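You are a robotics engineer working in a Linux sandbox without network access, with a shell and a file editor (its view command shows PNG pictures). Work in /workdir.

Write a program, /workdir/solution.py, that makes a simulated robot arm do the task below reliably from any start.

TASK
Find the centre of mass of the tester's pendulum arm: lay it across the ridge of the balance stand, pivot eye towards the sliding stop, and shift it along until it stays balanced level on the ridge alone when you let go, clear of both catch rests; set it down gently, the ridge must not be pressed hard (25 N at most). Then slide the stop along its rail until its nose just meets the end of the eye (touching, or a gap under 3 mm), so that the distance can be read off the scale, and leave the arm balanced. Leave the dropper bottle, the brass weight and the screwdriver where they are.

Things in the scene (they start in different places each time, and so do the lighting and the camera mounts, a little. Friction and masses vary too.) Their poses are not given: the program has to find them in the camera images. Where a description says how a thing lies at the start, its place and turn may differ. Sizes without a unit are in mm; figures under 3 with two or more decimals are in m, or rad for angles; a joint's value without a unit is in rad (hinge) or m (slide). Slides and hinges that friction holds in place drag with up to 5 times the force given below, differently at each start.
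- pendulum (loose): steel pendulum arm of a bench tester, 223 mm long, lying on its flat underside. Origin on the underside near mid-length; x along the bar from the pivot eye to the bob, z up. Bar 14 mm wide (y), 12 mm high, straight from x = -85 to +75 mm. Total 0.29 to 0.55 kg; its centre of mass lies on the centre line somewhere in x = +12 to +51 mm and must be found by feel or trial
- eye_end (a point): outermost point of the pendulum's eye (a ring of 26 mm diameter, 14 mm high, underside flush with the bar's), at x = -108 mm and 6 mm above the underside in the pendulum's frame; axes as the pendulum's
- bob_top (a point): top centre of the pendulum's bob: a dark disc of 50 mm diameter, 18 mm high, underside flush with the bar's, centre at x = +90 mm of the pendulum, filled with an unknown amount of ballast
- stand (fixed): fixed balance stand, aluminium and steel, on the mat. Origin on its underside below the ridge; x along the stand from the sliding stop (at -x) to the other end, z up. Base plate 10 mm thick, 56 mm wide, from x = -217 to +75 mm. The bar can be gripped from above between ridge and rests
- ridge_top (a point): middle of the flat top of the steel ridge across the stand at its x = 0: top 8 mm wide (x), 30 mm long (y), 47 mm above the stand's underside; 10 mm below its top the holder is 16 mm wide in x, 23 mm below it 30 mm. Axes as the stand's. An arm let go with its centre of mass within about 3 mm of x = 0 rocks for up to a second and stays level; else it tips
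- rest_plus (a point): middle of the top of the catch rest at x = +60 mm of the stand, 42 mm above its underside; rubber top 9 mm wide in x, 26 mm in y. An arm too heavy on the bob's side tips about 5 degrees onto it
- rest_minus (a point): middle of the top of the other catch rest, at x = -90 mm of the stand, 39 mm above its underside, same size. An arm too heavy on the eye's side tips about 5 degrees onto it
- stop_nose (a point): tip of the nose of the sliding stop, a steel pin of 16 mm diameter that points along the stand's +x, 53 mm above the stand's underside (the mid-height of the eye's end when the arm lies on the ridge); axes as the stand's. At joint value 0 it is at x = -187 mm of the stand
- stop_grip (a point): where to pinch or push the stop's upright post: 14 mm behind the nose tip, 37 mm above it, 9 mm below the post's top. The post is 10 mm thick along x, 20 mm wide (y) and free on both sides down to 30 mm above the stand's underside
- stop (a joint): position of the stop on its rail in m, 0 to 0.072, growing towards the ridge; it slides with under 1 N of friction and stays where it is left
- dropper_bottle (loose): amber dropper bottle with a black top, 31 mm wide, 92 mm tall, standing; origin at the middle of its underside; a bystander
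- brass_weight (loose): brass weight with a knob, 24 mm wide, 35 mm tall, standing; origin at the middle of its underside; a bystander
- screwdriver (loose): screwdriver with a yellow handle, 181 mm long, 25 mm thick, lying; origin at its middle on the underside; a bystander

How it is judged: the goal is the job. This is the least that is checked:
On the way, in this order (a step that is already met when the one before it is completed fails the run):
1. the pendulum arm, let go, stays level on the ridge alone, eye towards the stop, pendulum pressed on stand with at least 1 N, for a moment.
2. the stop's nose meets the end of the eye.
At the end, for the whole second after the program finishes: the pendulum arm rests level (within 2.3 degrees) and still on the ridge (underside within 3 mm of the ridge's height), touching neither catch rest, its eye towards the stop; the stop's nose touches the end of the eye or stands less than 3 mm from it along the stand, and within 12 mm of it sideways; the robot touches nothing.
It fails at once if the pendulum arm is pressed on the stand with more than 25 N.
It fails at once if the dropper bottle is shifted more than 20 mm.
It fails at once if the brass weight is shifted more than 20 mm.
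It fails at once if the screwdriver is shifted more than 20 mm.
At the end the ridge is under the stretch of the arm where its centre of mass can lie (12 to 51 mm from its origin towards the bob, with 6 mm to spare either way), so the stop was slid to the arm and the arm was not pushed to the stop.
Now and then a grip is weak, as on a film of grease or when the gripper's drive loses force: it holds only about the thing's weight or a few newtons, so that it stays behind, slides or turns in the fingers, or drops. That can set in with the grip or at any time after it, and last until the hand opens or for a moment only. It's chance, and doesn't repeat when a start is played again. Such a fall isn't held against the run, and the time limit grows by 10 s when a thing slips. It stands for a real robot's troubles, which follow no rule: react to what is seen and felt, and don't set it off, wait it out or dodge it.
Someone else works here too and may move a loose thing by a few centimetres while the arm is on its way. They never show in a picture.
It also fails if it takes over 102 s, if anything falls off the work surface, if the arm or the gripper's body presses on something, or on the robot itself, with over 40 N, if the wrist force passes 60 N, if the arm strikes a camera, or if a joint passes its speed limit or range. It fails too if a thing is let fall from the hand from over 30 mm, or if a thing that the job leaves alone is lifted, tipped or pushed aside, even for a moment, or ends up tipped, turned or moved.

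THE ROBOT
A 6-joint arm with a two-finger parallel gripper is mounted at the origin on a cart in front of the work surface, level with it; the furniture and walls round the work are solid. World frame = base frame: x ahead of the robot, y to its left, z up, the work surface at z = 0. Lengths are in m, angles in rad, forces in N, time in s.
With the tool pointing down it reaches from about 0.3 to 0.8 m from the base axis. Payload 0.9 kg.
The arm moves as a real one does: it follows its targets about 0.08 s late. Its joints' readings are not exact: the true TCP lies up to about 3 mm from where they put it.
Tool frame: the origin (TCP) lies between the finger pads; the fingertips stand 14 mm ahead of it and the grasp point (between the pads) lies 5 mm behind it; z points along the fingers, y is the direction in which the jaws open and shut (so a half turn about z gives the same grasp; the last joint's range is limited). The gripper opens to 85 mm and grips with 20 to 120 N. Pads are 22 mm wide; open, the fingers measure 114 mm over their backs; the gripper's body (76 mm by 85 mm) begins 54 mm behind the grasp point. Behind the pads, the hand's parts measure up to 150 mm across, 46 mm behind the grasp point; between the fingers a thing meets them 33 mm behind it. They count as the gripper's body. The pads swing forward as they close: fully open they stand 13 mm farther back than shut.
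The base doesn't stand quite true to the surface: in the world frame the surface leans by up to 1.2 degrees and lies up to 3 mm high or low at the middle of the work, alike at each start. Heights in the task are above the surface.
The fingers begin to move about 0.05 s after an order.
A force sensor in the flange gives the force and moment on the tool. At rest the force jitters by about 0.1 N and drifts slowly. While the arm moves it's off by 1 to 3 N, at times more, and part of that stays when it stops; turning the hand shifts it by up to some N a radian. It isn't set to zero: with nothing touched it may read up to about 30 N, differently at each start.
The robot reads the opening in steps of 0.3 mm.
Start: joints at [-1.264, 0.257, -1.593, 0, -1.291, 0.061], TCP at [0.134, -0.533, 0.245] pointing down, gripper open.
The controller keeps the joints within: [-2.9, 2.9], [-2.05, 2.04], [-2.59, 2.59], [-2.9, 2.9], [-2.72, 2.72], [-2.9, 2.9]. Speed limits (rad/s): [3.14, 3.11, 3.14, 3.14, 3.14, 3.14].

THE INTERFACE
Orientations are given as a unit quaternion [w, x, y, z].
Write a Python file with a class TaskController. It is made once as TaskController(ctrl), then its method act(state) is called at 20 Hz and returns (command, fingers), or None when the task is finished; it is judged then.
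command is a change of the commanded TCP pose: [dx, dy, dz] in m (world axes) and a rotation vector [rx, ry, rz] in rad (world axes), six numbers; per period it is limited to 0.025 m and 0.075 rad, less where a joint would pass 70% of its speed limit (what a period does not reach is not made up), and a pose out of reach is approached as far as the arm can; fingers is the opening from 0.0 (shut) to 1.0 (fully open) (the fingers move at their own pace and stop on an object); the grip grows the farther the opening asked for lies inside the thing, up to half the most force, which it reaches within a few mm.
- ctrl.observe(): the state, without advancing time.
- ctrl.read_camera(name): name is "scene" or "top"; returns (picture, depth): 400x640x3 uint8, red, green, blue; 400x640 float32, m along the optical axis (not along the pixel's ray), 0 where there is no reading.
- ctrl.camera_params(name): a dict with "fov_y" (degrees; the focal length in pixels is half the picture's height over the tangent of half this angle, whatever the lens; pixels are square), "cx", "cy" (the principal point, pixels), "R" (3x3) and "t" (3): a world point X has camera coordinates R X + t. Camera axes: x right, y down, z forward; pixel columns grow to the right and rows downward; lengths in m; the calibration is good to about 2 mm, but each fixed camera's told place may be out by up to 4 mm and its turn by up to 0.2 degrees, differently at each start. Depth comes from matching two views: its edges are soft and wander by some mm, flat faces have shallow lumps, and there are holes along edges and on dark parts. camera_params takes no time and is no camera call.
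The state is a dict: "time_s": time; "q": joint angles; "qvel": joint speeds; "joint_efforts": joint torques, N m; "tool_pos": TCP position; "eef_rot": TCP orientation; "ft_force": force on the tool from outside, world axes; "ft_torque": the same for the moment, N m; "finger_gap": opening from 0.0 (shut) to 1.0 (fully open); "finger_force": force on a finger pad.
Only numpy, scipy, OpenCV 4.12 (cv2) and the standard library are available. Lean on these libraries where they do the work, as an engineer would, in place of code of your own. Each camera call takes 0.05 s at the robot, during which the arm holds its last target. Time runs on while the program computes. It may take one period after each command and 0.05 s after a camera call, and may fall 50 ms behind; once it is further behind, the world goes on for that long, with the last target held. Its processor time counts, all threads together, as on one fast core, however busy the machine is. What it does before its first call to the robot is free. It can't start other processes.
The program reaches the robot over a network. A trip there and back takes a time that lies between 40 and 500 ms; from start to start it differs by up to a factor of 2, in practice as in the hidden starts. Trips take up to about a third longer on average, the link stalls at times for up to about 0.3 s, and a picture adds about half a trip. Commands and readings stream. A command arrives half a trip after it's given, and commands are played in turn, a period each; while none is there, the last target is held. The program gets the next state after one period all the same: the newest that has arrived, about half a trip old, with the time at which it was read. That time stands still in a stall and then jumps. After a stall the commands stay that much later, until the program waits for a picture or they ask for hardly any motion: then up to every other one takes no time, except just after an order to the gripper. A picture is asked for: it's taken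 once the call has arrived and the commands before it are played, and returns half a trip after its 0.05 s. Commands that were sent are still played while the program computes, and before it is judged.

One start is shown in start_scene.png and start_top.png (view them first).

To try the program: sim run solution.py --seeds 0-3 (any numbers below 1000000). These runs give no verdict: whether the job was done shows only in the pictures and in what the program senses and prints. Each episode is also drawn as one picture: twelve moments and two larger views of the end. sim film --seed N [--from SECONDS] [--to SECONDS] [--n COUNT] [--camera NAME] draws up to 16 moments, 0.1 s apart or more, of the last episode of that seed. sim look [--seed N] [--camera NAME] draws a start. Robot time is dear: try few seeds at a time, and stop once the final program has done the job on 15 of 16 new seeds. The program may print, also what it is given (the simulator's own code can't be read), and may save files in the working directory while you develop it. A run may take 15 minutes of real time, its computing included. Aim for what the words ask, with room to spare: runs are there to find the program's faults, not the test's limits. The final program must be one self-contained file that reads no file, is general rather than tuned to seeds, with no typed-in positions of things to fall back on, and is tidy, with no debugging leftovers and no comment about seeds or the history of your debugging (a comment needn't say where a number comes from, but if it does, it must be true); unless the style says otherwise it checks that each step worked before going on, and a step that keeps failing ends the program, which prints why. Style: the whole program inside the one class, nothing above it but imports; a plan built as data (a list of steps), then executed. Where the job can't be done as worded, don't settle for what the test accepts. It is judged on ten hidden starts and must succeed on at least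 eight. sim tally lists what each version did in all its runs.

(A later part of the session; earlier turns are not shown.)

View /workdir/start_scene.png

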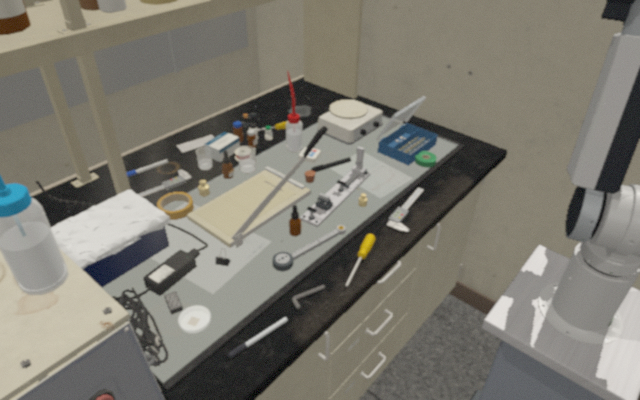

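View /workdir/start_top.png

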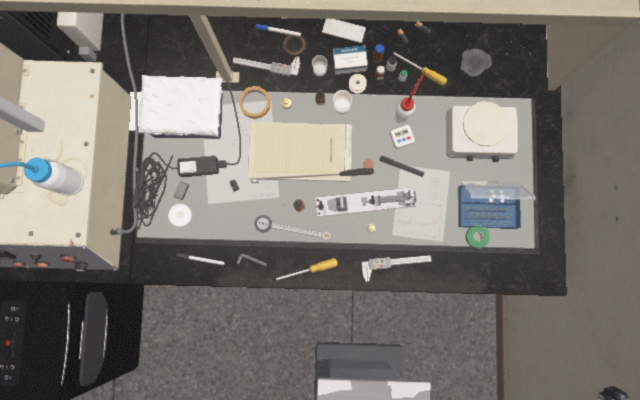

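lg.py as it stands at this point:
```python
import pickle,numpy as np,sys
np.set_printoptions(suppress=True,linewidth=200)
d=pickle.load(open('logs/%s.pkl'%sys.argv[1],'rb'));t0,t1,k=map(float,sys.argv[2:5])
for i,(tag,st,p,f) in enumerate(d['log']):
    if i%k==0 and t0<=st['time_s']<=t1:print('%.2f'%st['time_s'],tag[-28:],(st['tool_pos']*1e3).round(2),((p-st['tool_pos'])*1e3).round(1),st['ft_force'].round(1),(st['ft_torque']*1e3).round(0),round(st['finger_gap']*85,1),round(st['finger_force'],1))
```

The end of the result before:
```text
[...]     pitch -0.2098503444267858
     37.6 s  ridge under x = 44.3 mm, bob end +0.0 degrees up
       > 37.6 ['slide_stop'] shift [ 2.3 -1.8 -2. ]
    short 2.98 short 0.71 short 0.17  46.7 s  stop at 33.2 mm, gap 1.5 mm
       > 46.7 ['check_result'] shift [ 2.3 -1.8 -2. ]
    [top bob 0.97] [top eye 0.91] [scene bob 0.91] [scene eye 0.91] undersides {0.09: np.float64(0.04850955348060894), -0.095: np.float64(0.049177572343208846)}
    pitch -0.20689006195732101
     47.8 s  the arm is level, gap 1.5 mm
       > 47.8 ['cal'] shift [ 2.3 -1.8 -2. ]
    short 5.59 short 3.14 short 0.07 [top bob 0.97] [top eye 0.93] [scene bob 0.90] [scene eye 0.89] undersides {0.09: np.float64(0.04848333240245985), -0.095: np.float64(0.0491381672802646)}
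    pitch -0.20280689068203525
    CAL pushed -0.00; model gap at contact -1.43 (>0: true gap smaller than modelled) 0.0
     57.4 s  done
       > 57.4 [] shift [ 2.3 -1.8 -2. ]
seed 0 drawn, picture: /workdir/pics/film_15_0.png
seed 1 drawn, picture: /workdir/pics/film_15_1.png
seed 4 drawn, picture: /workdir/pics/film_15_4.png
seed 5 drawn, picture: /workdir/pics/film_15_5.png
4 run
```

```bash
cd /workdir; python3 lg.py 1614 43 48 3|cut -c1-140; sim film --seed 1 --from 30 --to 36 --n 4; cat > wz.py <<'E'
import pickle,numpy as np,sys,itertools
from scipy.spatial.transform import Rotation as R
np.set_printoptions(suppress=True,linewidth=200,precision=2)
for id in sys.argv[1:]:
  L=pickle.load(open('logs/%s.pkl'%id,'rb'))['log'];print(id)
  for tag,g in itertools.groupby(L,key=lambda l:l[0]):
    g=list(g)
    if tag.endswith('read_wrench') and len(g)>8:
        W=np.array([np.r_[l[1]['ft_force'],l[1]['ft_torque']*1e3] for l in g]);r=R.from_quat(np.roll(g[-1][1]['eef_rot'],-1))
        print('%.1f'%g[0][1]['time_s'],tag,W.mean(0),'axis',r.apply([0,0,165])[:2],'x',r.apply([1,0,0])[:2],g[-1][1]['tool_pos']*1e3,round(g[-1][1]['finger_force']))
E
python3 wz.py 4269 2064 1614 7988 5152
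```

View /workdir/pics/film_15_1.png

```text
43.02 carry_arm/settle/wait [639.61 112.36  82.19] [ 1.3 -0.5 -1.2] [ -1.4  -6.  -13.2] [-261.  -96.   69.] 11.9 60.1
43.17 carry_arm/settle/wait [640.93 111.76  80.83] [0.  0.1 0.2] [ -1.7  -6.1 -12.9] [-259.  -19.   59.] 11.9 60.1
43.31 carry_arm/settle/wait [640.92 111.76  80.81] [0.  0.1 0.2] [ -2.2  -6.2 -13.3] [-274.   29.   68.] 11.9 60.1
43.88 set_down/descend/read_wrench [640.93 111.64  80.79] [1.1 0.1 0.2] [ -2.4  -6.1 -13.3] [-262.   52.   58.] 11.9 60.1
44.11 set_down/descend [641.01 111.54  81.07] [ 1.   0.2 -1.1] [ -3.   -6.1 -13.6] [-261.  132.   70.] 11.9 60.1
44.26 set_down/descend [641.02 111.27  81.11] [ 1.   0.4 -2.6] [ -3.3  -5.7 -13.6] [-231.  158.   82.] 11.9 60.1
44.41 set_down/descend [641.07 111.26  81.14] [ 1.   0.4 -4.1] [ -5.   -6.  -14.5] [-231.  335.   59.] 11.9 60.2
44.54 set_down/descend [641.12 111.27  81.03] [ 0.9  0.4 -5.5] [ -6.4  -5.8 -12.5] [-225.  381.   58.] 11.9 60.2
44.71 set_down/descend [641.01 111.27  79.05] [ 1.   0.4 -5. ] [-10.6  -5.1 -11.1] [-159.  743.  106.] 11.9 60.2
44.86 set_down/descend [641.01 111.29  77.74] [ 1.   0.4 -5.2] [-12.5  -4.9 -11.5] [-150.  956.  129.] 11.9 60.3
45.01 set_down/descend [641.05 111.31  76.45] [ 1.   0.4 -5. ] [-13.8  -4.6 -11.6] [ -74. 1140.  140.] 11.9 60.4
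45.16 set_down/descend [641.17 111.35  75.25] [ 0.9  0.3 -3.8] [-16.5  -4.6 -10.5] [-104. 1288.  154.] 11.9 60.4
45.31 set_down/descend [641.31 111.38  74.4 ] [ 0.7  0.3 -2.9] [-15.8  -3.9 -12.6] [ -66. 1316.  162.] 11.9 60.5
45.44 set_down/descend [641.34 111.39  74.3 ] [ 0.7  0.3 -2.8] [-15.3  -4.3 -13.2] [ -87. 1334.  164.] 11.9 60.5
45.56 set_down/read_wrench [641.34 111.38  74.29] [ 0.7  0.3 -2.8] [-15.3  -4.3 -13.1] [ -67. 1329.  150.] 11.9 60.5
45.76 set_down/read_wrench [641.33 111.41  74.28] [ 0.7  0.3 -2.8] [-15.3  -4.2 -13.1] [ -69. 1343.  153.] 11.9 60.5
45.89 set_down/read_wrench [641.34 111.38  74.3 ] [ 0.7  0.3 -2.8] [-15.3  -4.3 -13.1] [ -87. 1326.  161.] 11.9 60.5
46.06 set_down/read_wrench [641.34 111.39  74.3 ] [ 0.7  0.3 -2.8] [-15.2  -4.2 -13. ] [ -70. 1320.  161.] 11.9 60.5
46.21 set_down/descend/read_wrench [641.35 111.39  74.31] [ 0.7  0.3 -2.8] [-15.1  -4.1 -13. ] [ -80. 1331.  160.] 11.9 60.5
46.36 set_down/descend [641.34 111.39  74.3 ] [ 0.7  0.3 -3.3] [-15.3  -4.1 -13.2] [ -69. 1337.  152.] 11.9 60.5
46.50 set_down/descend [641.34 111.39  74.29] [ 0.7  0.3 -3.7] [-15.6  -4.4 -13.3] [ -76. 1333.  156.] 11.9 60.5
46.66 set_down/wait [641.41 111.4   74.03] [ 0.6  0.3 -3.7] [-16.5  -4.  -10.6] [ -73. 1316.  162.] 11.9 60.4
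46.81 set_down/wait [641.51 111.42  73.58] [ 0.5  0.3 -3.3] [-15.2  -4.2 -11.8] [ -83. 1266.  154.] 11.9 60.5
46.96 set_down/let_go/set_fingers [641.58 111.43  73.28] [ 0.4  0.3 -3. ] [-14.5  -4.6 -12.5] [-113. 1242.  138.] 11.9 60.5
47.11 set_down/let_go/set_fingers [641.6  111.44  73.24] [ 0.4  0.3 -2.9] [-14.5  -4.7 -12.7] [-101. 1228.  125.] 11.9 60.5
47.26 set_down/let_go/set_fingers [641.45 111.44  73.11] [ 0.6  0.3 -2.8] [-16.7  -3.8 -12.5] [ -48. 1446.  150.] 12.8 29.5
47.40 set_down/let_go/set_fingers [641.23 111.38  73.  ] [ 0.8  0.3 -2.7] [-21.6  -3.2  -6.7] [  33. 1867.  237.] 14.5 0.0
47.55 set_down/let_go/set_fingers [641.01 111.38  72.83] [ 1.   0.3 -2.5] [-20.7  -3.5 -10.1] [  36. 2023.  202.] 16.0 0.0
47.71 down/let_go/set_fingers/wait [639.29 111.42  71.88] [ 2.7  0.3 -1.6] [-28.  -1. -11.] [ 237. 2757.  260.] 25.3 0.0
47.86 down/let_go/set_fingers/wait [638.48 111.37  71.34] [ 3.5  0.3 -1. ] [-27.6  -4.4 -11.1] [ -58. 2738.   99.] 29.9 0.0
48.00 down/let_go/set_fingers/wait [638.49 111.35  71.35] [ 3.5  0.3 -1.1] [-27.9  -5.2 -10.8] [-121. 2715.   90.] 29.9 0.0
picture: /workdir/pics/part_2_1.png
4269
23.6 grip_arm/read_wrench [ -1.34   2.91  -2.04 108.31  66.79  18.03] axis [-0.08  0.22] x [-0.32  0.95] [626.14 271.81  30.39] 0
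28.2 lift_arm/read_wrench [ -1.36   2.8   -6.74 144.66  80.39  18.15] axis [-0.03  0.14] x [-0.32  0.95] [626.24 271.67  37.48] 59
38.8 set_down/read_wrench [ -0.29   1.99  -5.89 118.56  14.93   8.24] axis [0.   0.15] x [0.13 0.99] [593.41  40.11  72.76] 59
42.3 set_down/read_wrench [-0.28  1.71 -1.37 69.2  19.28  8.48] axis [0.02 0.15] x [0.13 0.99] [593.35  40.1   69.86] 0
59.7 set_down/read_wrench [-0.15  2.02 -5.77 96.48 15.88 11.93] axis [-0.01  0.23] x [0.13 0.99] [590.79  28.6   74.19] 62
63.8 set_down/read_wrench [-0.29  1.78 -1.34 74.29 22.24  1.88] axis [0.08 0.18] x [0.13 0.99] [591.    28.85  69.86] 0
2064
19.8 grip_arm/read_wrench [   1.52  -10.78   -1.19 -642.85 -135.98  439.81] axis [0.06 0.17] x [0.34 0.94] [614.95 214.87  30.01] 0
24.0 lift_arm/read_wrench [   1.08  -11.09   -6.77 -915.72  -20.93  446.03] axis [0.05 0.19] x [0.34 0.94] [614.93 214.91  37.  ] 59
31.2 set_down/read_wrench [   2.13  -10.48   -5.9  -895.2  -132.02  410.41] axis [-0.07  0.21] x [0.06 1.  ] [630.11 -38.37  71.69] 59
34.4 set_down/read_wrench [   2.48  -10.56   -0.88 -631.26 -174.03  418.78] axis [0.01 0.21] x [0.06 1.  ] [630.24 -38.37  68.57] 0
1614
20.5 grip_arm/read_wrench [  -1.07   -6.76   -8.82 -250.79  -40.08   65.26] axis [0.02 0.16] x [0.01 1.  ] [567.24 386.67  30.89] 0
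24.6 lift_arm/read_wrench [  -1.29   -6.76   -8.59 -252.56  -29.63   63.1 ] axis [0.03 0.16] x [0.01 1.  ] [567.31 386.59  37.95] 0
32.6 grip_arm/read_wrench [  -1.29   -6.73   -8.21 -246.7   -22.42   66.16] axis [-0.1   0.15] x [0.01 1.  ] [566.02 385.71  44.64] 0
37.8 lift_arm/read_wrench [  -1.4    -7.03  -13.56 -296.47  -22.93   67.21] axis [0.04 0.16] x [0.01 1.  ] [566.36 385.8   37.96] 60
45.5 set_down/read_wrench [ -15.26   -4.23  -13.13  -73.29 1327.73  156.31] axis [-0.58  0.1 ] x [0.15 0.99] [641.33 111.39  74.29] 61
48.0 set_down/read_wrench [ -27.78   -5.14  -10.73 -118.51 2715.62   76.59] axis [-1.7   0.19] x [0.15 0.99] [638.49 111.36  71.35] 0
7988
26.6 grip_arm/read_wrench [ -2.98  -0.74  -7.71  28.74  98.22 -16.77] axis [0.01 0.18] x [0.08 1.  ] [597.91 325.88  31.2 ] 0
31.0 lift_arm/read_wrench [ -2.68  -0.29 -12.08  -2.4  102.88  -9.14] axis [0.01 0.2 ] x [0.08 1.  ] [597.92 325.88  38.24] 60
38.4 set_down/read_wrench [ -2.56  -0.12 -11.3   -2.21  88.13 -12.35] axis [-0.    0.16] x [0.12 0.99] [593.24  73.04  72.83] 60
42.0 set_down/read_wrench [ -2.7   -0.16  -6.95  32.36  90.46 -11.18] axis [0.13 0.24] x [0.12 0.99] [593.51  73.18  68.79] 0
5152
38.6 grip_arm/read_wrench [  0.51  -1.78  -0.11 -20.7   -0.83  -5.68] axis [0.01 0.17] x [0.03 1.  ] [548.35 368.37  28.57] 0
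43.2 lift_arm/read_wrench [ 0.3  -1.63 -3.53  9.73  2.   -4.29] axis [0.03 0.17] x [0.03 1.  ] [548.38 368.37  35.63] 60
52.1 set_down/read_wrench [ 0.55 -1.35 -3.01 20.15 -4.88 -6.95] axis [-0.01  0.17] x [-0.03  1.  ] [623.44  83.6   71.72] 60
56.9 set_down/read_wrench [  0.76  -1.82   0.14 -20.44  -5.04  -7.33] axis [-0.1   0.15] x [-0.03  1.  ] [623.22  83.98  66.28] 0
```

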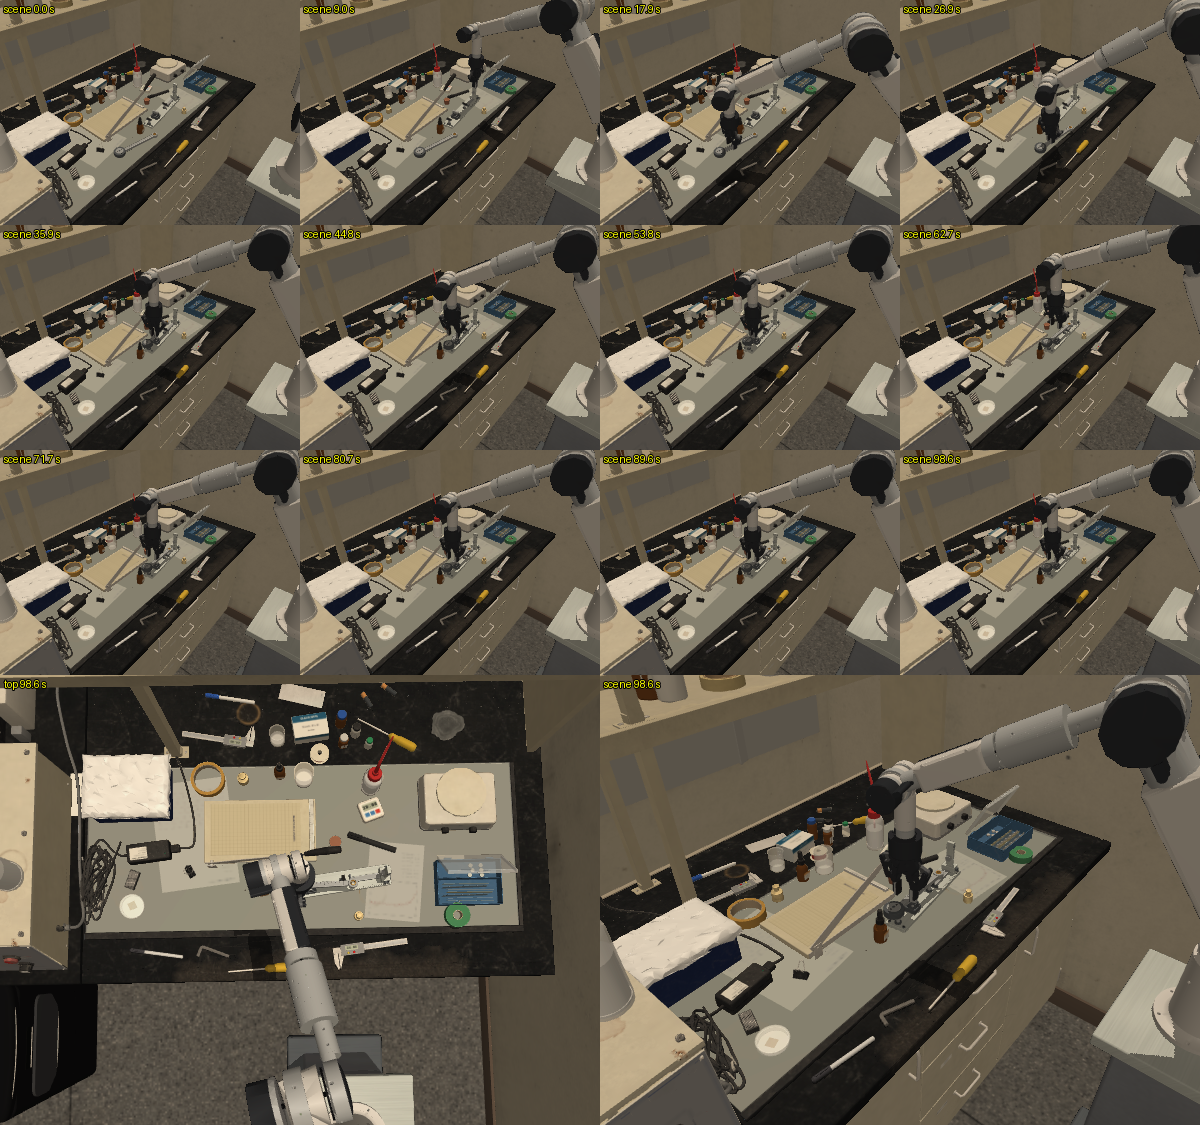

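```bash
cd /workdir; python3 lg.py 1614 18.5 25.5 3|cut -c1-140; python3 lg.py 4269 48 55 3|cut -c1-140;  python3 lg.py 2064 7 10.5 2|cut -c1-140; sim tally
```

```text
18.56 grip_arm/feel_mat/descend [567.22 386.69  24.62] [-0.1  0.3 -3.1] [-1.6 -6.7 -7.4] [-252.  -26.   70.] 38.1 0.0
18.70 grip_arm/feel_mat/descend [567.22 386.7   23.22] [-0.1  0.3 -3.2] [-1.  -6.7 -8.1] [-237.  -19.   65.] 38.1 0.0
18.85 grip_arm/feel_mat/descend [567.21 386.69  21.71] [-0.1  0.3 -3.2] [-1.2 -6.6 -8.1] [-243.  -18.   64.] 38.1 0.0
19.01 grip_arm/feel_mat/descend [567.21 386.69  20.14] [-0.1  0.3 -3.1] [-1.3 -7.  -8.3] [-240.  -34.   71.] 38.1 0.0
19.16 grip_arm/move [567.23 386.71  19.16] [-0.1  0.3 -2.5] [-2.9 -7.7  1.3] [-437.  328.   76.] 38.1 4.6
19.29 grip_arm/move [567.26 386.69  19.1 ] [-0.1  0.3  4.1] [-5.2 -8.2  7.4] [-464.  774.   62.] 38.1 7.8
19.46 grip_arm/move [567.25 386.7   19.1 ] [-0.1  0.3 10.6] [-5.5 -8.2  9.3] [-507.  828.   54.] 38.1 8.6
19.59 grip_arm/settle/wait [566.5  386.11  20.26] [ 0.6  0.9 10.1] [-1.  -6.1 -9.1] [-240.  -42.   72.] 38.1 0.0
19.75 grip_arm/settle/wait [565.82 385.61  27.  ] [1.3 1.4 3.4] [-1.6 -6.8 -8.3] [-235.  -34.   66.] 38.1 0.0
19.90 grip_arm/settle/wait [566.   385.74  28.84] [1.1 1.2 1.5] [-1.7 -6.7 -8.8] [-246.  -35.   67.] 38.1 0.0
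20.06 grip_arm/settle/wait [566.65 386.23  29.81] [0.5 0.8 0.5] [-1.  -6.6 -8.8] [-234.  -32.   67.] 38.1 0.0
20.21 grip_arm/settle/wait [566.98 386.5   30.44] [ 0.1  0.5 -0.1] [-1.3 -6.4 -8.7] [-235.  -19.   54.] 38.1 0.0
20.35 grip_arm/settle/wait [567.12 386.59  30.7 ] [ 0.   0.4 -0.3] [-1.3 -6.7 -8.7] [-247.  -16.   73.] 38.1 0.0
20.51 grip_arm/read_wrench [567.18 386.64  30.81] [-0.1  0.4 -0.4] [-1.  -6.7 -8.9] [-259.  -40.   67.] 38.1 0.0
20.66 grip_arm/read_wrench [567.22 386.65  30.86] [-0.1  0.3 -0.5] [-1.1 -6.8 -9. ] [-257.  -38.   66.] 38.1 0.0
20.80 grip_arm/read_wrench [567.22 386.67  30.88] [-0.1  0.3 -0.5] [-1.  -6.8 -8.8] [-251.  -41.   54.] 38.1 0.0
20.95 grip_arm/read_wrench [567.24 386.67  30.9 ] [-0.1  0.3 -0.5] [-1.  -6.6 -8.6] [-259.  -42.   79.] 38.1 0.0
21.09 grip_arm/read_wrench [567.22 386.68  30.89] [-0.1  0.3 -0.5] [-1.  -6.8 -8.8] [-246.  -42.   61.] 38.1 0.0
21.25 grip_arm/read_wrench [567.24 386.68  30.91] [-0.1  0.3 -0.6] [-1.1 -6.8 -8.9] [-242.  -37.   64.] 38.1 0.0
21.40 grip_arm/descend/read_wrench [567.23 386.67  30.89] [-0.1  0.3 -0.5] [-1.  -6.6 -8.7] [-241.  -41.   67.] 38.1 0.0
21.55 grip_arm/descend [567.23 386.68  30.9 ] [-0.1  0.3 -2.8] [-1.3 -6.5 -8.8] [-252.  -28.   79.] 38.1 0.0
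21.71 grip_arm/descend [567.23 386.69  30.9 ] [-0.1  0.3 -5. ] [-1.1 -6.7 -8.9] [-238.  -33.   66.] 38.1 0.0
21.86 grip_arm/descend [567.49 386.88  30.9 ] [-0.4  0.1 -7.2] [-1.1 -7.2 -8.4] [-256.  -40.   71.] 38.1 0.0
22.00 grip_arm/descend [568.25 387.45  29.42] [-1.1 -0.5 -6.1] [-1.6 -6.5 -7.9] [-254.  -25.   67.] 38.1 0.0
22.15 grip_arm/descend [568.13 387.36  25.88] [-1.  -0.4 -2.5] [-1.3 -6.5 -8.6] [-251.  -27.   65.] 38.1 0.0
22.15 grip_arm/descend [568.13 387.36  25.88] [-1.  -0.4 -2.5] [-1.3 -6.5 -8.6] [-251.  -27.   65.] 38.1 0.0
22.44 grip_arm/set_fingers [568.07 387.3   24.91] [-0.9 -0.3 -1.5] [-1.1 -6.3 -8.2] [-239.  -22.   77.] 38.1 0.0
22.61 grip_arm/set_fingers [567.58 386.93  24.31] [-0.4  0.1 -1. ] [-1.6 -6.6 -8. ] [-248.  -27.   61.] 38.1 0.0
22.75 grip_arm/set_fingers [567.37 386.78  24.08] [-0.2  0.2 -0.7] [-0.9 -6.5 -8.5] [-238.  -33.   61.] 24.4 0.0
22.90 grip_arm/set_fingers/wait [567.59 386.84  24.17] [-0.5  0.1 -0.8] [-2.  -5.9  4.4] [-114.  152.   43.] 11.9 61.9
23.06 grip_arm/set_fingers/wait [567.58 386.84  24.11] [-0.4  0.2 -0.8] [-0.6 -5.7 -0.7] [ -81. -219.   64.] 11.9 61.4
23.20 grip_arm/set_fingers/wait [567.52 386.78  23.96] [-0.4  0.2 -0.6] [-0.8 -6.4 -7.9] [-255. -106.   53.] 12.8 34.2
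23.35 lift_arm/move [567.52 386.79  23.94] [-0.4  0.2  2.4] [-0.4 -6.1 -8.6] [-205. -145.   48.] 12.8 30.5
23.51 lift_arm/move [567.52 386.78  23.94] [-0.4  0.2  8.5] [-0.5 -6.2 -8.5] [-203. -141.   46.] 12.8 30.4
23.66 lift_arm/move [566.77 386.22  24.04] [ 0.4  0.8 12.9] [ -1.3  -6.5 -11.4] [-191.  -96.   60.] 12.8 30.2
23.80 lift_arm/settle/wait [565.64 385.37  29.18] [1.5 1.6 8.2] [ -0.1  -6.2 -10.7] [-238. -134.   69.] 12.8 21.7
23.96 lift_arm/settle/wait [566.14 385.7   36.14] [1.  1.3 1.2] [-0.6 -6.6 -8.7] [-248.  -38.   67.] 0.3 0.0
24.06 lift_arm/settle/wait [566.66 386.07  37.22] [0.5 0.9 0.1] [-1.1 -6.8 -9.3] [-258.  -43.   74.] 0.0 0.0
24.06 lift_arm/settle/wait [566.66 386.07  37.22] [0.5 0.9 0.1] [-1.1 -6.8 -9.3] [-258.  -43.   74.] 0.0 0.0
24.39 lift_arm/settle/wait [567.18 386.48  37.8 ] [-0.1  0.5 -0.4] [-1.  -6.9 -8.7] [-260.  -40.   66.] 0.0 0.0
24.56 lift_arm/read_wrench [567.27 386.54  37.89] [-0.1  0.5 -0.5] [-1.2 -6.8 -8.7] [-262.  -39.   67.] 0.0 0.0
24.69 lift_arm/read_wrench [567.29 386.56  37.91] [-0.2  0.4 -0.5] [-1.2 -6.8 -8.6] [-255.  -29.   48.] 0.0 0.0
24.85 lift_arm/read_wrench [567.31 386.58  37.93] [-0.2  0.4 -0.6] [-1.4 -6.8 -8.6] [-257.  -24.   66.] 0.0 0.0
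25.01 lift_arm/read_wrench [567.3  386.58  37.94] [-0.2  0.4 -0.6] [-1.5 -6.7 -8.5] [-251.  -37.   75.] 0.0 0.0
25.16 lift_arm/read_wrench [567.31 386.58  37.94] [-0.2  0.4 -0.6] [-1.3 -6.9 -8.5] [-239.  -30.   69.] 0.0 0.0
25.31 lift_arm/read_wrench [567.31 386.58  37.94] [-0.2  0.4 -0.6] [-1.2 -6.8 -8.4] [-255.  -26.   61.] 0.0 0.0
25.46 eck_hold/abandon/settle/wait [567.31 386.58  37.93] [-0.2  0.4 -0.6] [-1.6 -6.8 -8.8] [-260.  -25.   58.] 0.0 0.0
48.03 grip_arm/travel/move [538.73  -1.63 151.37] [46. 32. -1.] [-1.6  1.2 -0.4] [ 42.  25. -14.] 38.1 0.0
48.21 grip_arm/travel/move [562.47  14.34 151.42] [30.9 21.9 -1. ] [-0.8  0.8 -0.6] [64. 27. -4.] 38.1 0.0
48.36 grip_arm/travel/move [578.92  25.43 151.38] [16.2 12.  -2.4] [-0.4  1.6 -2.4] [73. 20. -9.] 38.1 0.0
48.51 grip_arm/travel/move [590.2   33.05 151.29] [  4.9   4.3 -18.4] [ 0.6  1.5 -2. ] [87.  5. 15.] 38.1 0.0
48.64 grip_arm/travel/move [594.57  36.1  151.19] [  0.6   1.3 -37.5] [-0.9  2.1 -1.9] [86. 18.  7.] 38.1 0.0
48.81 grip_arm/travel/move [597.01  36.62 144.74] [ -1.9   0.8 -36.3] [ 0.1  1.6 -0. ] [60.  4. 12.] 38.1 0.0
48.96 grip_arm/move [595.94  36.5  122.54] [ -0.8   0.9 -22.9] [ 0.3  1.1 -1.5] [64. 49. 13.] 38.1 0.0
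49.11 grip_arm/move [594.58  36.51 108.15] [  0.5   0.9 -17.2] [-0.   2.3 -2.8] [85. 15. -3.] 38.1 0.0
49.26 grip_arm/arrive/settle/wait [595.9   36.63 106.24] [ -0.8   0.8 -15.3] [-1.2  1.5 -0.9] [71.  9.  6.] 38.1 0.0
49.38 grip_arm/arrive/settle/wait [595.72  37.44  96.49] [-0.6 -0.  -5.5] [-0.3  2.4 -1.3] [136.  11.   1.] 38.1 0.0
49.57 grip_arm/arrive/settle/wait [594.77  38.49  90.66] [ 0.4 -1.1  0.3] [ 0.1  1.6 -2.1] [145.  12.  -0.] 38.1 0.0
49.71 grip_arm/arrive/settle/wait [594.84  38.29  90.72] [ 0.3 -0.9  0.2] [-0.1  2.1 -1.6] [152.   5.  23.] 38.1 0.0
50.23 grip_arm/descend/read_wrench [595.03  37.42  90.74] [ 0.1 -0.   0.2] [-0.4  2.  -1.9] [153.  18.   2.] 38.1 0.0
50.39 grip_arm/descend [595.06  37.21  90.75] [ 0.1  0.2 -0.9] [-0.4  2.  -2. ] [157.  30.   9.] 38.1 0.0
50.53 grip_arm/descend [595.15  37.08  90.98] [-0.   0.3 -2.7] [-0.1  2.  -2. ] [149.  21.  14.] 38.1 0.0
50.69 grip_arm/descend [595.54  37.14  91.21] [-0.4  0.3 -4.6] [-0.2  1.8 -2. ] [154.  -0.  11.] 38.1 0.0
50.85 grip_arm/descend [595.66  37.2   90.64] [-0.5  0.2 -5.6] [-0.   1.8 -2.2] [149.  24.   2.] 38.1 0.0
50.99 grip_arm/descend [595.95  37.24  90.22] [-0.8  0.2 -6.8] [ 0.   2.1 -1.9] [152.   5.  19.] 38.1 0.0
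51.15 grip_arm/descend [595.65  37.17  87.67] [-0.5  0.2 -5.9] [-0.1  2.1 -1.6] [148.   8.   6.] 38.1 0.0
51.30 grip_arm/descend [595.29  37.16  85.04] [-0.2  0.2 -4.8] [-0.5  2.7 -1.7] [146.  39.  11.] 38.1 0.0
51.45 grip_arm/descend [595.24  37.11  83.16] [-0.1  0.3 -4.6] [-0.1  2.1 -2. ] [129.  35.  14.] 38.1 0.0
51.59 grip_arm/descend [595.21  37.11  81.54] [-0.1  0.3 -4.6] [-0.1  1.9 -1.4] [151.   5.  19.] 38.1 0.0
51.73 grip_arm/descend [595.19  37.14  80.08] [-0.1  0.3 -4.7] [-0.2  1.9 -1.5] [135.  29.  -3.] 38.1 0.0
51.89 grip_arm/descend [595.2   37.08  78.27] [-0.1  0.3 -4.5] [-0.5  2.2 -1.1] [147.  31.  12.] 38.1 0.0
52.04 grip_arm/descend [595.18  37.12  76.63] [-0.1  0.3 -4.5] [-0.3  2.3 -1.7] [143.  15.  25.] 38.1 0.0
52.20 grip_arm/descend [595.19  37.13  74.94] [-0.1  0.3 -4.4] [ 0.   2.2 -1.7] [149.  18.  -0.] 38.1 0.0
52.34 grip_arm/descend [595.19  37.11  73.41] [-0.1  0.3 -3.5] [-0.5  1.7 -1.6] [135.  30.   3.] 38.1 0.0
52.50 grip_arm/descend [595.17  37.15  71.7 ] [-0.   0.2 -1.8] [-0.4  2.1 -1.7] [127.  13.  18.] 38.1 0.0
52.65 grip_arm/descend [595.1   37.08  70.38] [ 0.   0.3 -0.4] [-0.2  1.7 -1.5] [132.  13.   9.] 38.1 0.0
52.80 grip_arm/descend [595.12  37.08  70.34] [ 0.   0.3 -0.4] [-0.   1.6 -1.3] [152.  15.  10.] 38.1 0.0
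52.95 grip_arm/set_fingers [595.11  37.08  70.33] [ 0.   0.3 -0.4] [-0.2  1.9 -1.1] [135.  14.  -4.] 38.1 0.0
53.09 grip_arm/set_fingers [595.11  37.07  70.33] [ 0.   0.3 -0.4] [-0.   1.8 -1.4] [124.  15.   3.] 38.1 0.0
53.23 grip_arm/set_fingers/wait [595.11  37.07  70.33] [ 0.   0.3 -0.4] [-0.3  1.9 -1.4] [142.   0.  14.] 33.7 0.0
53.40 grip_arm/set_fingers/wait [595.12  37.08  70.33] [ 0.   0.3 -0.4] [-0.2  1.7 -1.3] [140.  25.  14.] 17.7 0.1
53.55 grip_arm/set_fingers/wait [595.27  37.08  70.33] [-0.1  0.3 -0.4] [-0.1  2.4  1.6] [220.  24.   3.] 13.1 21.1
53.70 grip_arm/set_fingers/wait [595.29  37.08  70.34] [-0.2  0.3 -0.4] [-0.4  2.5  1.7] [212.  16.  -6.] 13.1 21.1
53.85 lift_arm/move [595.28  37.09  70.34] [-0.2  0.3  2.6] [-0.3  2.4  1.7] [225.  18.   3.] 13.1 21.1
54.00 lift_arm/move [595.28  37.08  70.34] [-0.2  0.3  8.7] [-0.3  2.5  1.5] [214.   7.   4.] 13.1 21.1
54.15 lift_arm/move [595.24  36.83  70.33] [-0.1  0.6 13.2] [1.6 2.6 3.6] [  88. -355.   49.] 13.1 21.3
54.30 lift_arm/settle/wait [594.11  36.96  73.52] [ 1.   0.4 10.4] [-0.1  2.  -6.8] [183.  32.   8.] 13.1 20.6
54.43 lift_arm/settle/wait [595.18  36.37  80.6 ] [-0.1  1.   3.3] [-0.2  1.8 -5.7] [138. -13.  16.] 13.1 20.6
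54.57 lift_arm/settle/wait [595.06  35.96  84.06] [ 0.1  1.4 -0.1] [ 0.1  1.6 -7.6] [ 70. -17.   4.] 11.6 62.6
54.74 lift_arm/settle/wait [594.77  36.2   84.09] [ 0.4  1.2 -0.2] [-0.5  2.2 -6.5] [102.  37.   8.] 11.6 61.6
7.06 _back/pinch_post/set_fingers [ 619.29 -172.5   102.48] [ 0.1  0.3 -0.2] [-0.4 -8.1 -0.9] [-510.    7.  188.] 38.4 0.0
7.16 _back/pinch_post/set_fingers [ 619.32 -172.52  102.5 ] [ 0.1  0.3 -0.2] [-0.7 -9.5  0.1] [-793.   20.  191.] 30.5 0.7
7.26 /pinch_post/set_fingers/wait [ 619.32 -172.52  102.49] [ 0.1  0.3 -0.2] [-0.4 -9.6 -0.2] [-778.  -13.  194.] 22.4 0.7
7.36 /pinch_post/set_fingers/wait [ 619.32 -172.52  102.48] [ 0.1  0.3 -0.2] [-0.4 -9.3 -0.1] [-768.  -10.  191.] 14.5 0.7
7.45 /pinch_post/set_fingers/wait [ 619.35 -172.53  102.55] [ 0.   0.3 -0.3] [-1.8 -9.8  4.1] [-672.  213.  149.] 9.3 25.6
7.56 /pinch_post/set_fingers/wait [ 619.36 -172.53  102.58] [ 0.   0.3 -0.3] [-1.4 -9.5  4.3] [-628.  210.  146.] 9.3 26.6
7.66 /pinch_post/set_fingers/wait [ 619.36 -172.54  102.57] [ 0.   0.3 -0.3] [-1.6 -9.5  4.3] [-608.  212.  155.] 9.3 26.6
7.75 draw_stop_back [ 619.36 -172.55  102.57] [-0.  -0.7 -0.3] [-1.5 -9.3  4.3] [-609.  210.  174.] 9.3 26.6
7.86 draw_stop_back [ 619.36 -172.53  102.58] [-0.1 -1.6 -0.3] [-1.7 -9.4  4.2] [-622.  213.  149.] 9.3 26.6
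7.94 draw_stop_back [ 619.35 -172.55  102.56] [-0.1 -2.6 -0.3] [-1.6 -9.4  4.3] [-633.  226.  156.] 9.3 26.6
8.06 draw_stop_back [ 619.36 -172.54  102.57] [-0.2 -3.6 -0.3] [-1.6 -9.2  4.3] [-622.  201.  141.] 9.3 26.6
8.16 draw_stop_back [ 619.36 -172.54  102.57] [-0.3 -4.5 -0.3] [-1.6 -9.3  4.2] [-615.  194.  111.] 9.3 26.6
8.25 draw_stop_back [ 619.35 -172.62  102.57] [-0.3 -5.4 -0.3] [-0.8 -7.   4.4] [-207.   32.   80.] 9.3 26.7
8.34 draw_stop_back [ 619.29 -172.86  102.55] [-0.3 -6.2 -0.3] [ 1.  -6.5  4.3] [-110. -293.   79.] 9.3 26.7
8.46 draw_stop_back [ 619.2  -173.92  102.62] [-0.3 -6.1 -0.3] [ 3.  -6.1 -2.2] [-122. -609.   54.] 9.3 26.1
8.56 draw_stop_back [ 619.13 -175.92  102.57] [-0.3 -5.1 -0.3] [ 0.1 -5.5  0.7] [-68.  18.  93.] 9.3 26.4
8.66 draw_stop_back [ 619.   -178.05  102.55] [-0.2 -3.9 -0.3] [-1.4 -6.1  0.9] [-63. 200. 138.] 9.3 26.4
8.76 draw_stop_back [ 618.89 -179.7   102.55] [-0.2 -3.2 -0.3] [-0.9 -6.4  0.9] [-90. 177. 157.] 9.3 26.4
8.86 draw_stop_back [ 618.81 -180.97  102.53] [-0.2 -2.9 -0.2] [-1.4 -6.3  0.3] [-83. 167. 165.] 9.3 26.3
8.96 draw_stop_back [ 618.74 -182.07  102.53] [-0.1 -2.8 -0.2] [-1.4 -6.1  0.2] [-91. 156. 169.] 9.3 26.3
9.06 draw_stop_back [ 618.68 -183.1   102.54] [-0.1 -2.7 -0.3] [-1.3 -6.  -0.3] [-67. 155. 150.] 9.3 26.2
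9.16 draw_stop_back [ 618.61 -184.07  102.52] [-0.1 -2.7 -0.2] [-1.2 -5.7 -0.3] [-70. 144. 141.] 9.3 26.2
9.25 draw_stop_back [ 618.55 -184.97  102.53] [-0.1 -2.8 -0.2] [-1.  -6.1 -0.8] [-70. 129. 136.] 9.3 26.1
9.36 draw_stop_back [ 618.49 -185.67  102.5 ] [-0.1 -3.1 -0.2] [ 0.1 -0.2 -0.7] [1075.  -40.  141.] 9.3 26.3
9.46 _stop_back/release_post/wait [ 618.51 -185.72  102.5 ] [ 0.1  1.  -0.2] [-0.4  1.6 -0.3] [1369.    8.  119.] 9.3 26.4
9.55 _stop_back/release_post/wait [ 618.5  -185.78  102.48] [ 0.1  1.1 -0.2] [-0.7  3.5  0.1] [1720.   15.  126.] 9.3 26.5
9.66 _stop_back/release_post/wait [ 618.51 -185.84  102.47] [ 0.1  1.1 -0.2] [-0.6  4.9  1.5] [2032.   33.  119.] 9.3 26.7
9.76 _stop_back/release_post/wait [ 618.57 -185.64  102.49] [ 0.   0.9 -0.2] [-3.4 -2.4  0.7] [619. 558. 177.] 9.3 26.4
9.84 _stop_back/release_post/wait [ 618.57 -185.65  102.5 ] [ 0.   0.9 -0.2] [-3.6 -2.3  0.6] [634. 566. 204.] 9.3 26.4
9.96 _stop_back/release_post/wait [ 618.57 -185.66  102.5 ] [ 0.   0.9 -0.2] [-3.4 -2.3  0.6] [635. 572. 212.] 9.3 26.4
10.04 _stop_back/release_post/wait [ 618.46 -186.68  102.64] [ 0.1  2.  -0.4] [-0.9 -8.4 -1.3] [-560.   25.  178.] 18.9 0.0
10.14 _stop_back/release_post/move [ 618.59 -186.73  102.67] [0.  2.  4.5] [-0.2 -7.8 -1.6] [-526.  -11.  171.] 33.4 0.0
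10.25 _stop_back/release_post/move [ 618.86 -186.8   102.67] [-0.3  2.1 16.1] [-0.3 -8.1 -1.4] [-524.    0.  167.] 34.9 0.0
10.35 _stop_back/release_post/move [ 618.93 -186.8   102.68] [-0.3  2.1 30. ] [-0.3 -7.8 -1.3] [-546.  -15.  171.] 34.9 0.0
10.45 _stop_back/release_post/move [ 617.54 -186.14  105.73] [ 1.1  1.4 38.6] [-0.8 -7.5 -2.1] [-538.  -13.  196.] 34.9 0.0
version 1, probe.py: 6 runs, on seeds 0-5; peak wrist force 0 N, highest fall 0 mm, largest shift of a thing to be left alone 0 mm
version 2, exp1.py: 1 runs, on seeds 3; peak wrist force 45 N, highest fall 0 mm, largest shift of a thing to be left alone 0 mm
version 3, dev.py: 1 runs, on seeds 3; peak wrist force 15 N, highest fall 0 mm, largest shift of a thing to be left alone 0 mm
version 4, dev.py: 3 runs, on seeds 0-2; peak wrist force 35 N, highest fall 39 mm, largest shift of a thing to be left alone 108 mm
version 5, dev.py: 4 runs, on seeds 0-1,4-5; peak wrist force 31 N, highest fall 4 mm, largest shift of a thing to be left alone 0 mm
The program as it stands hasn't run.
```

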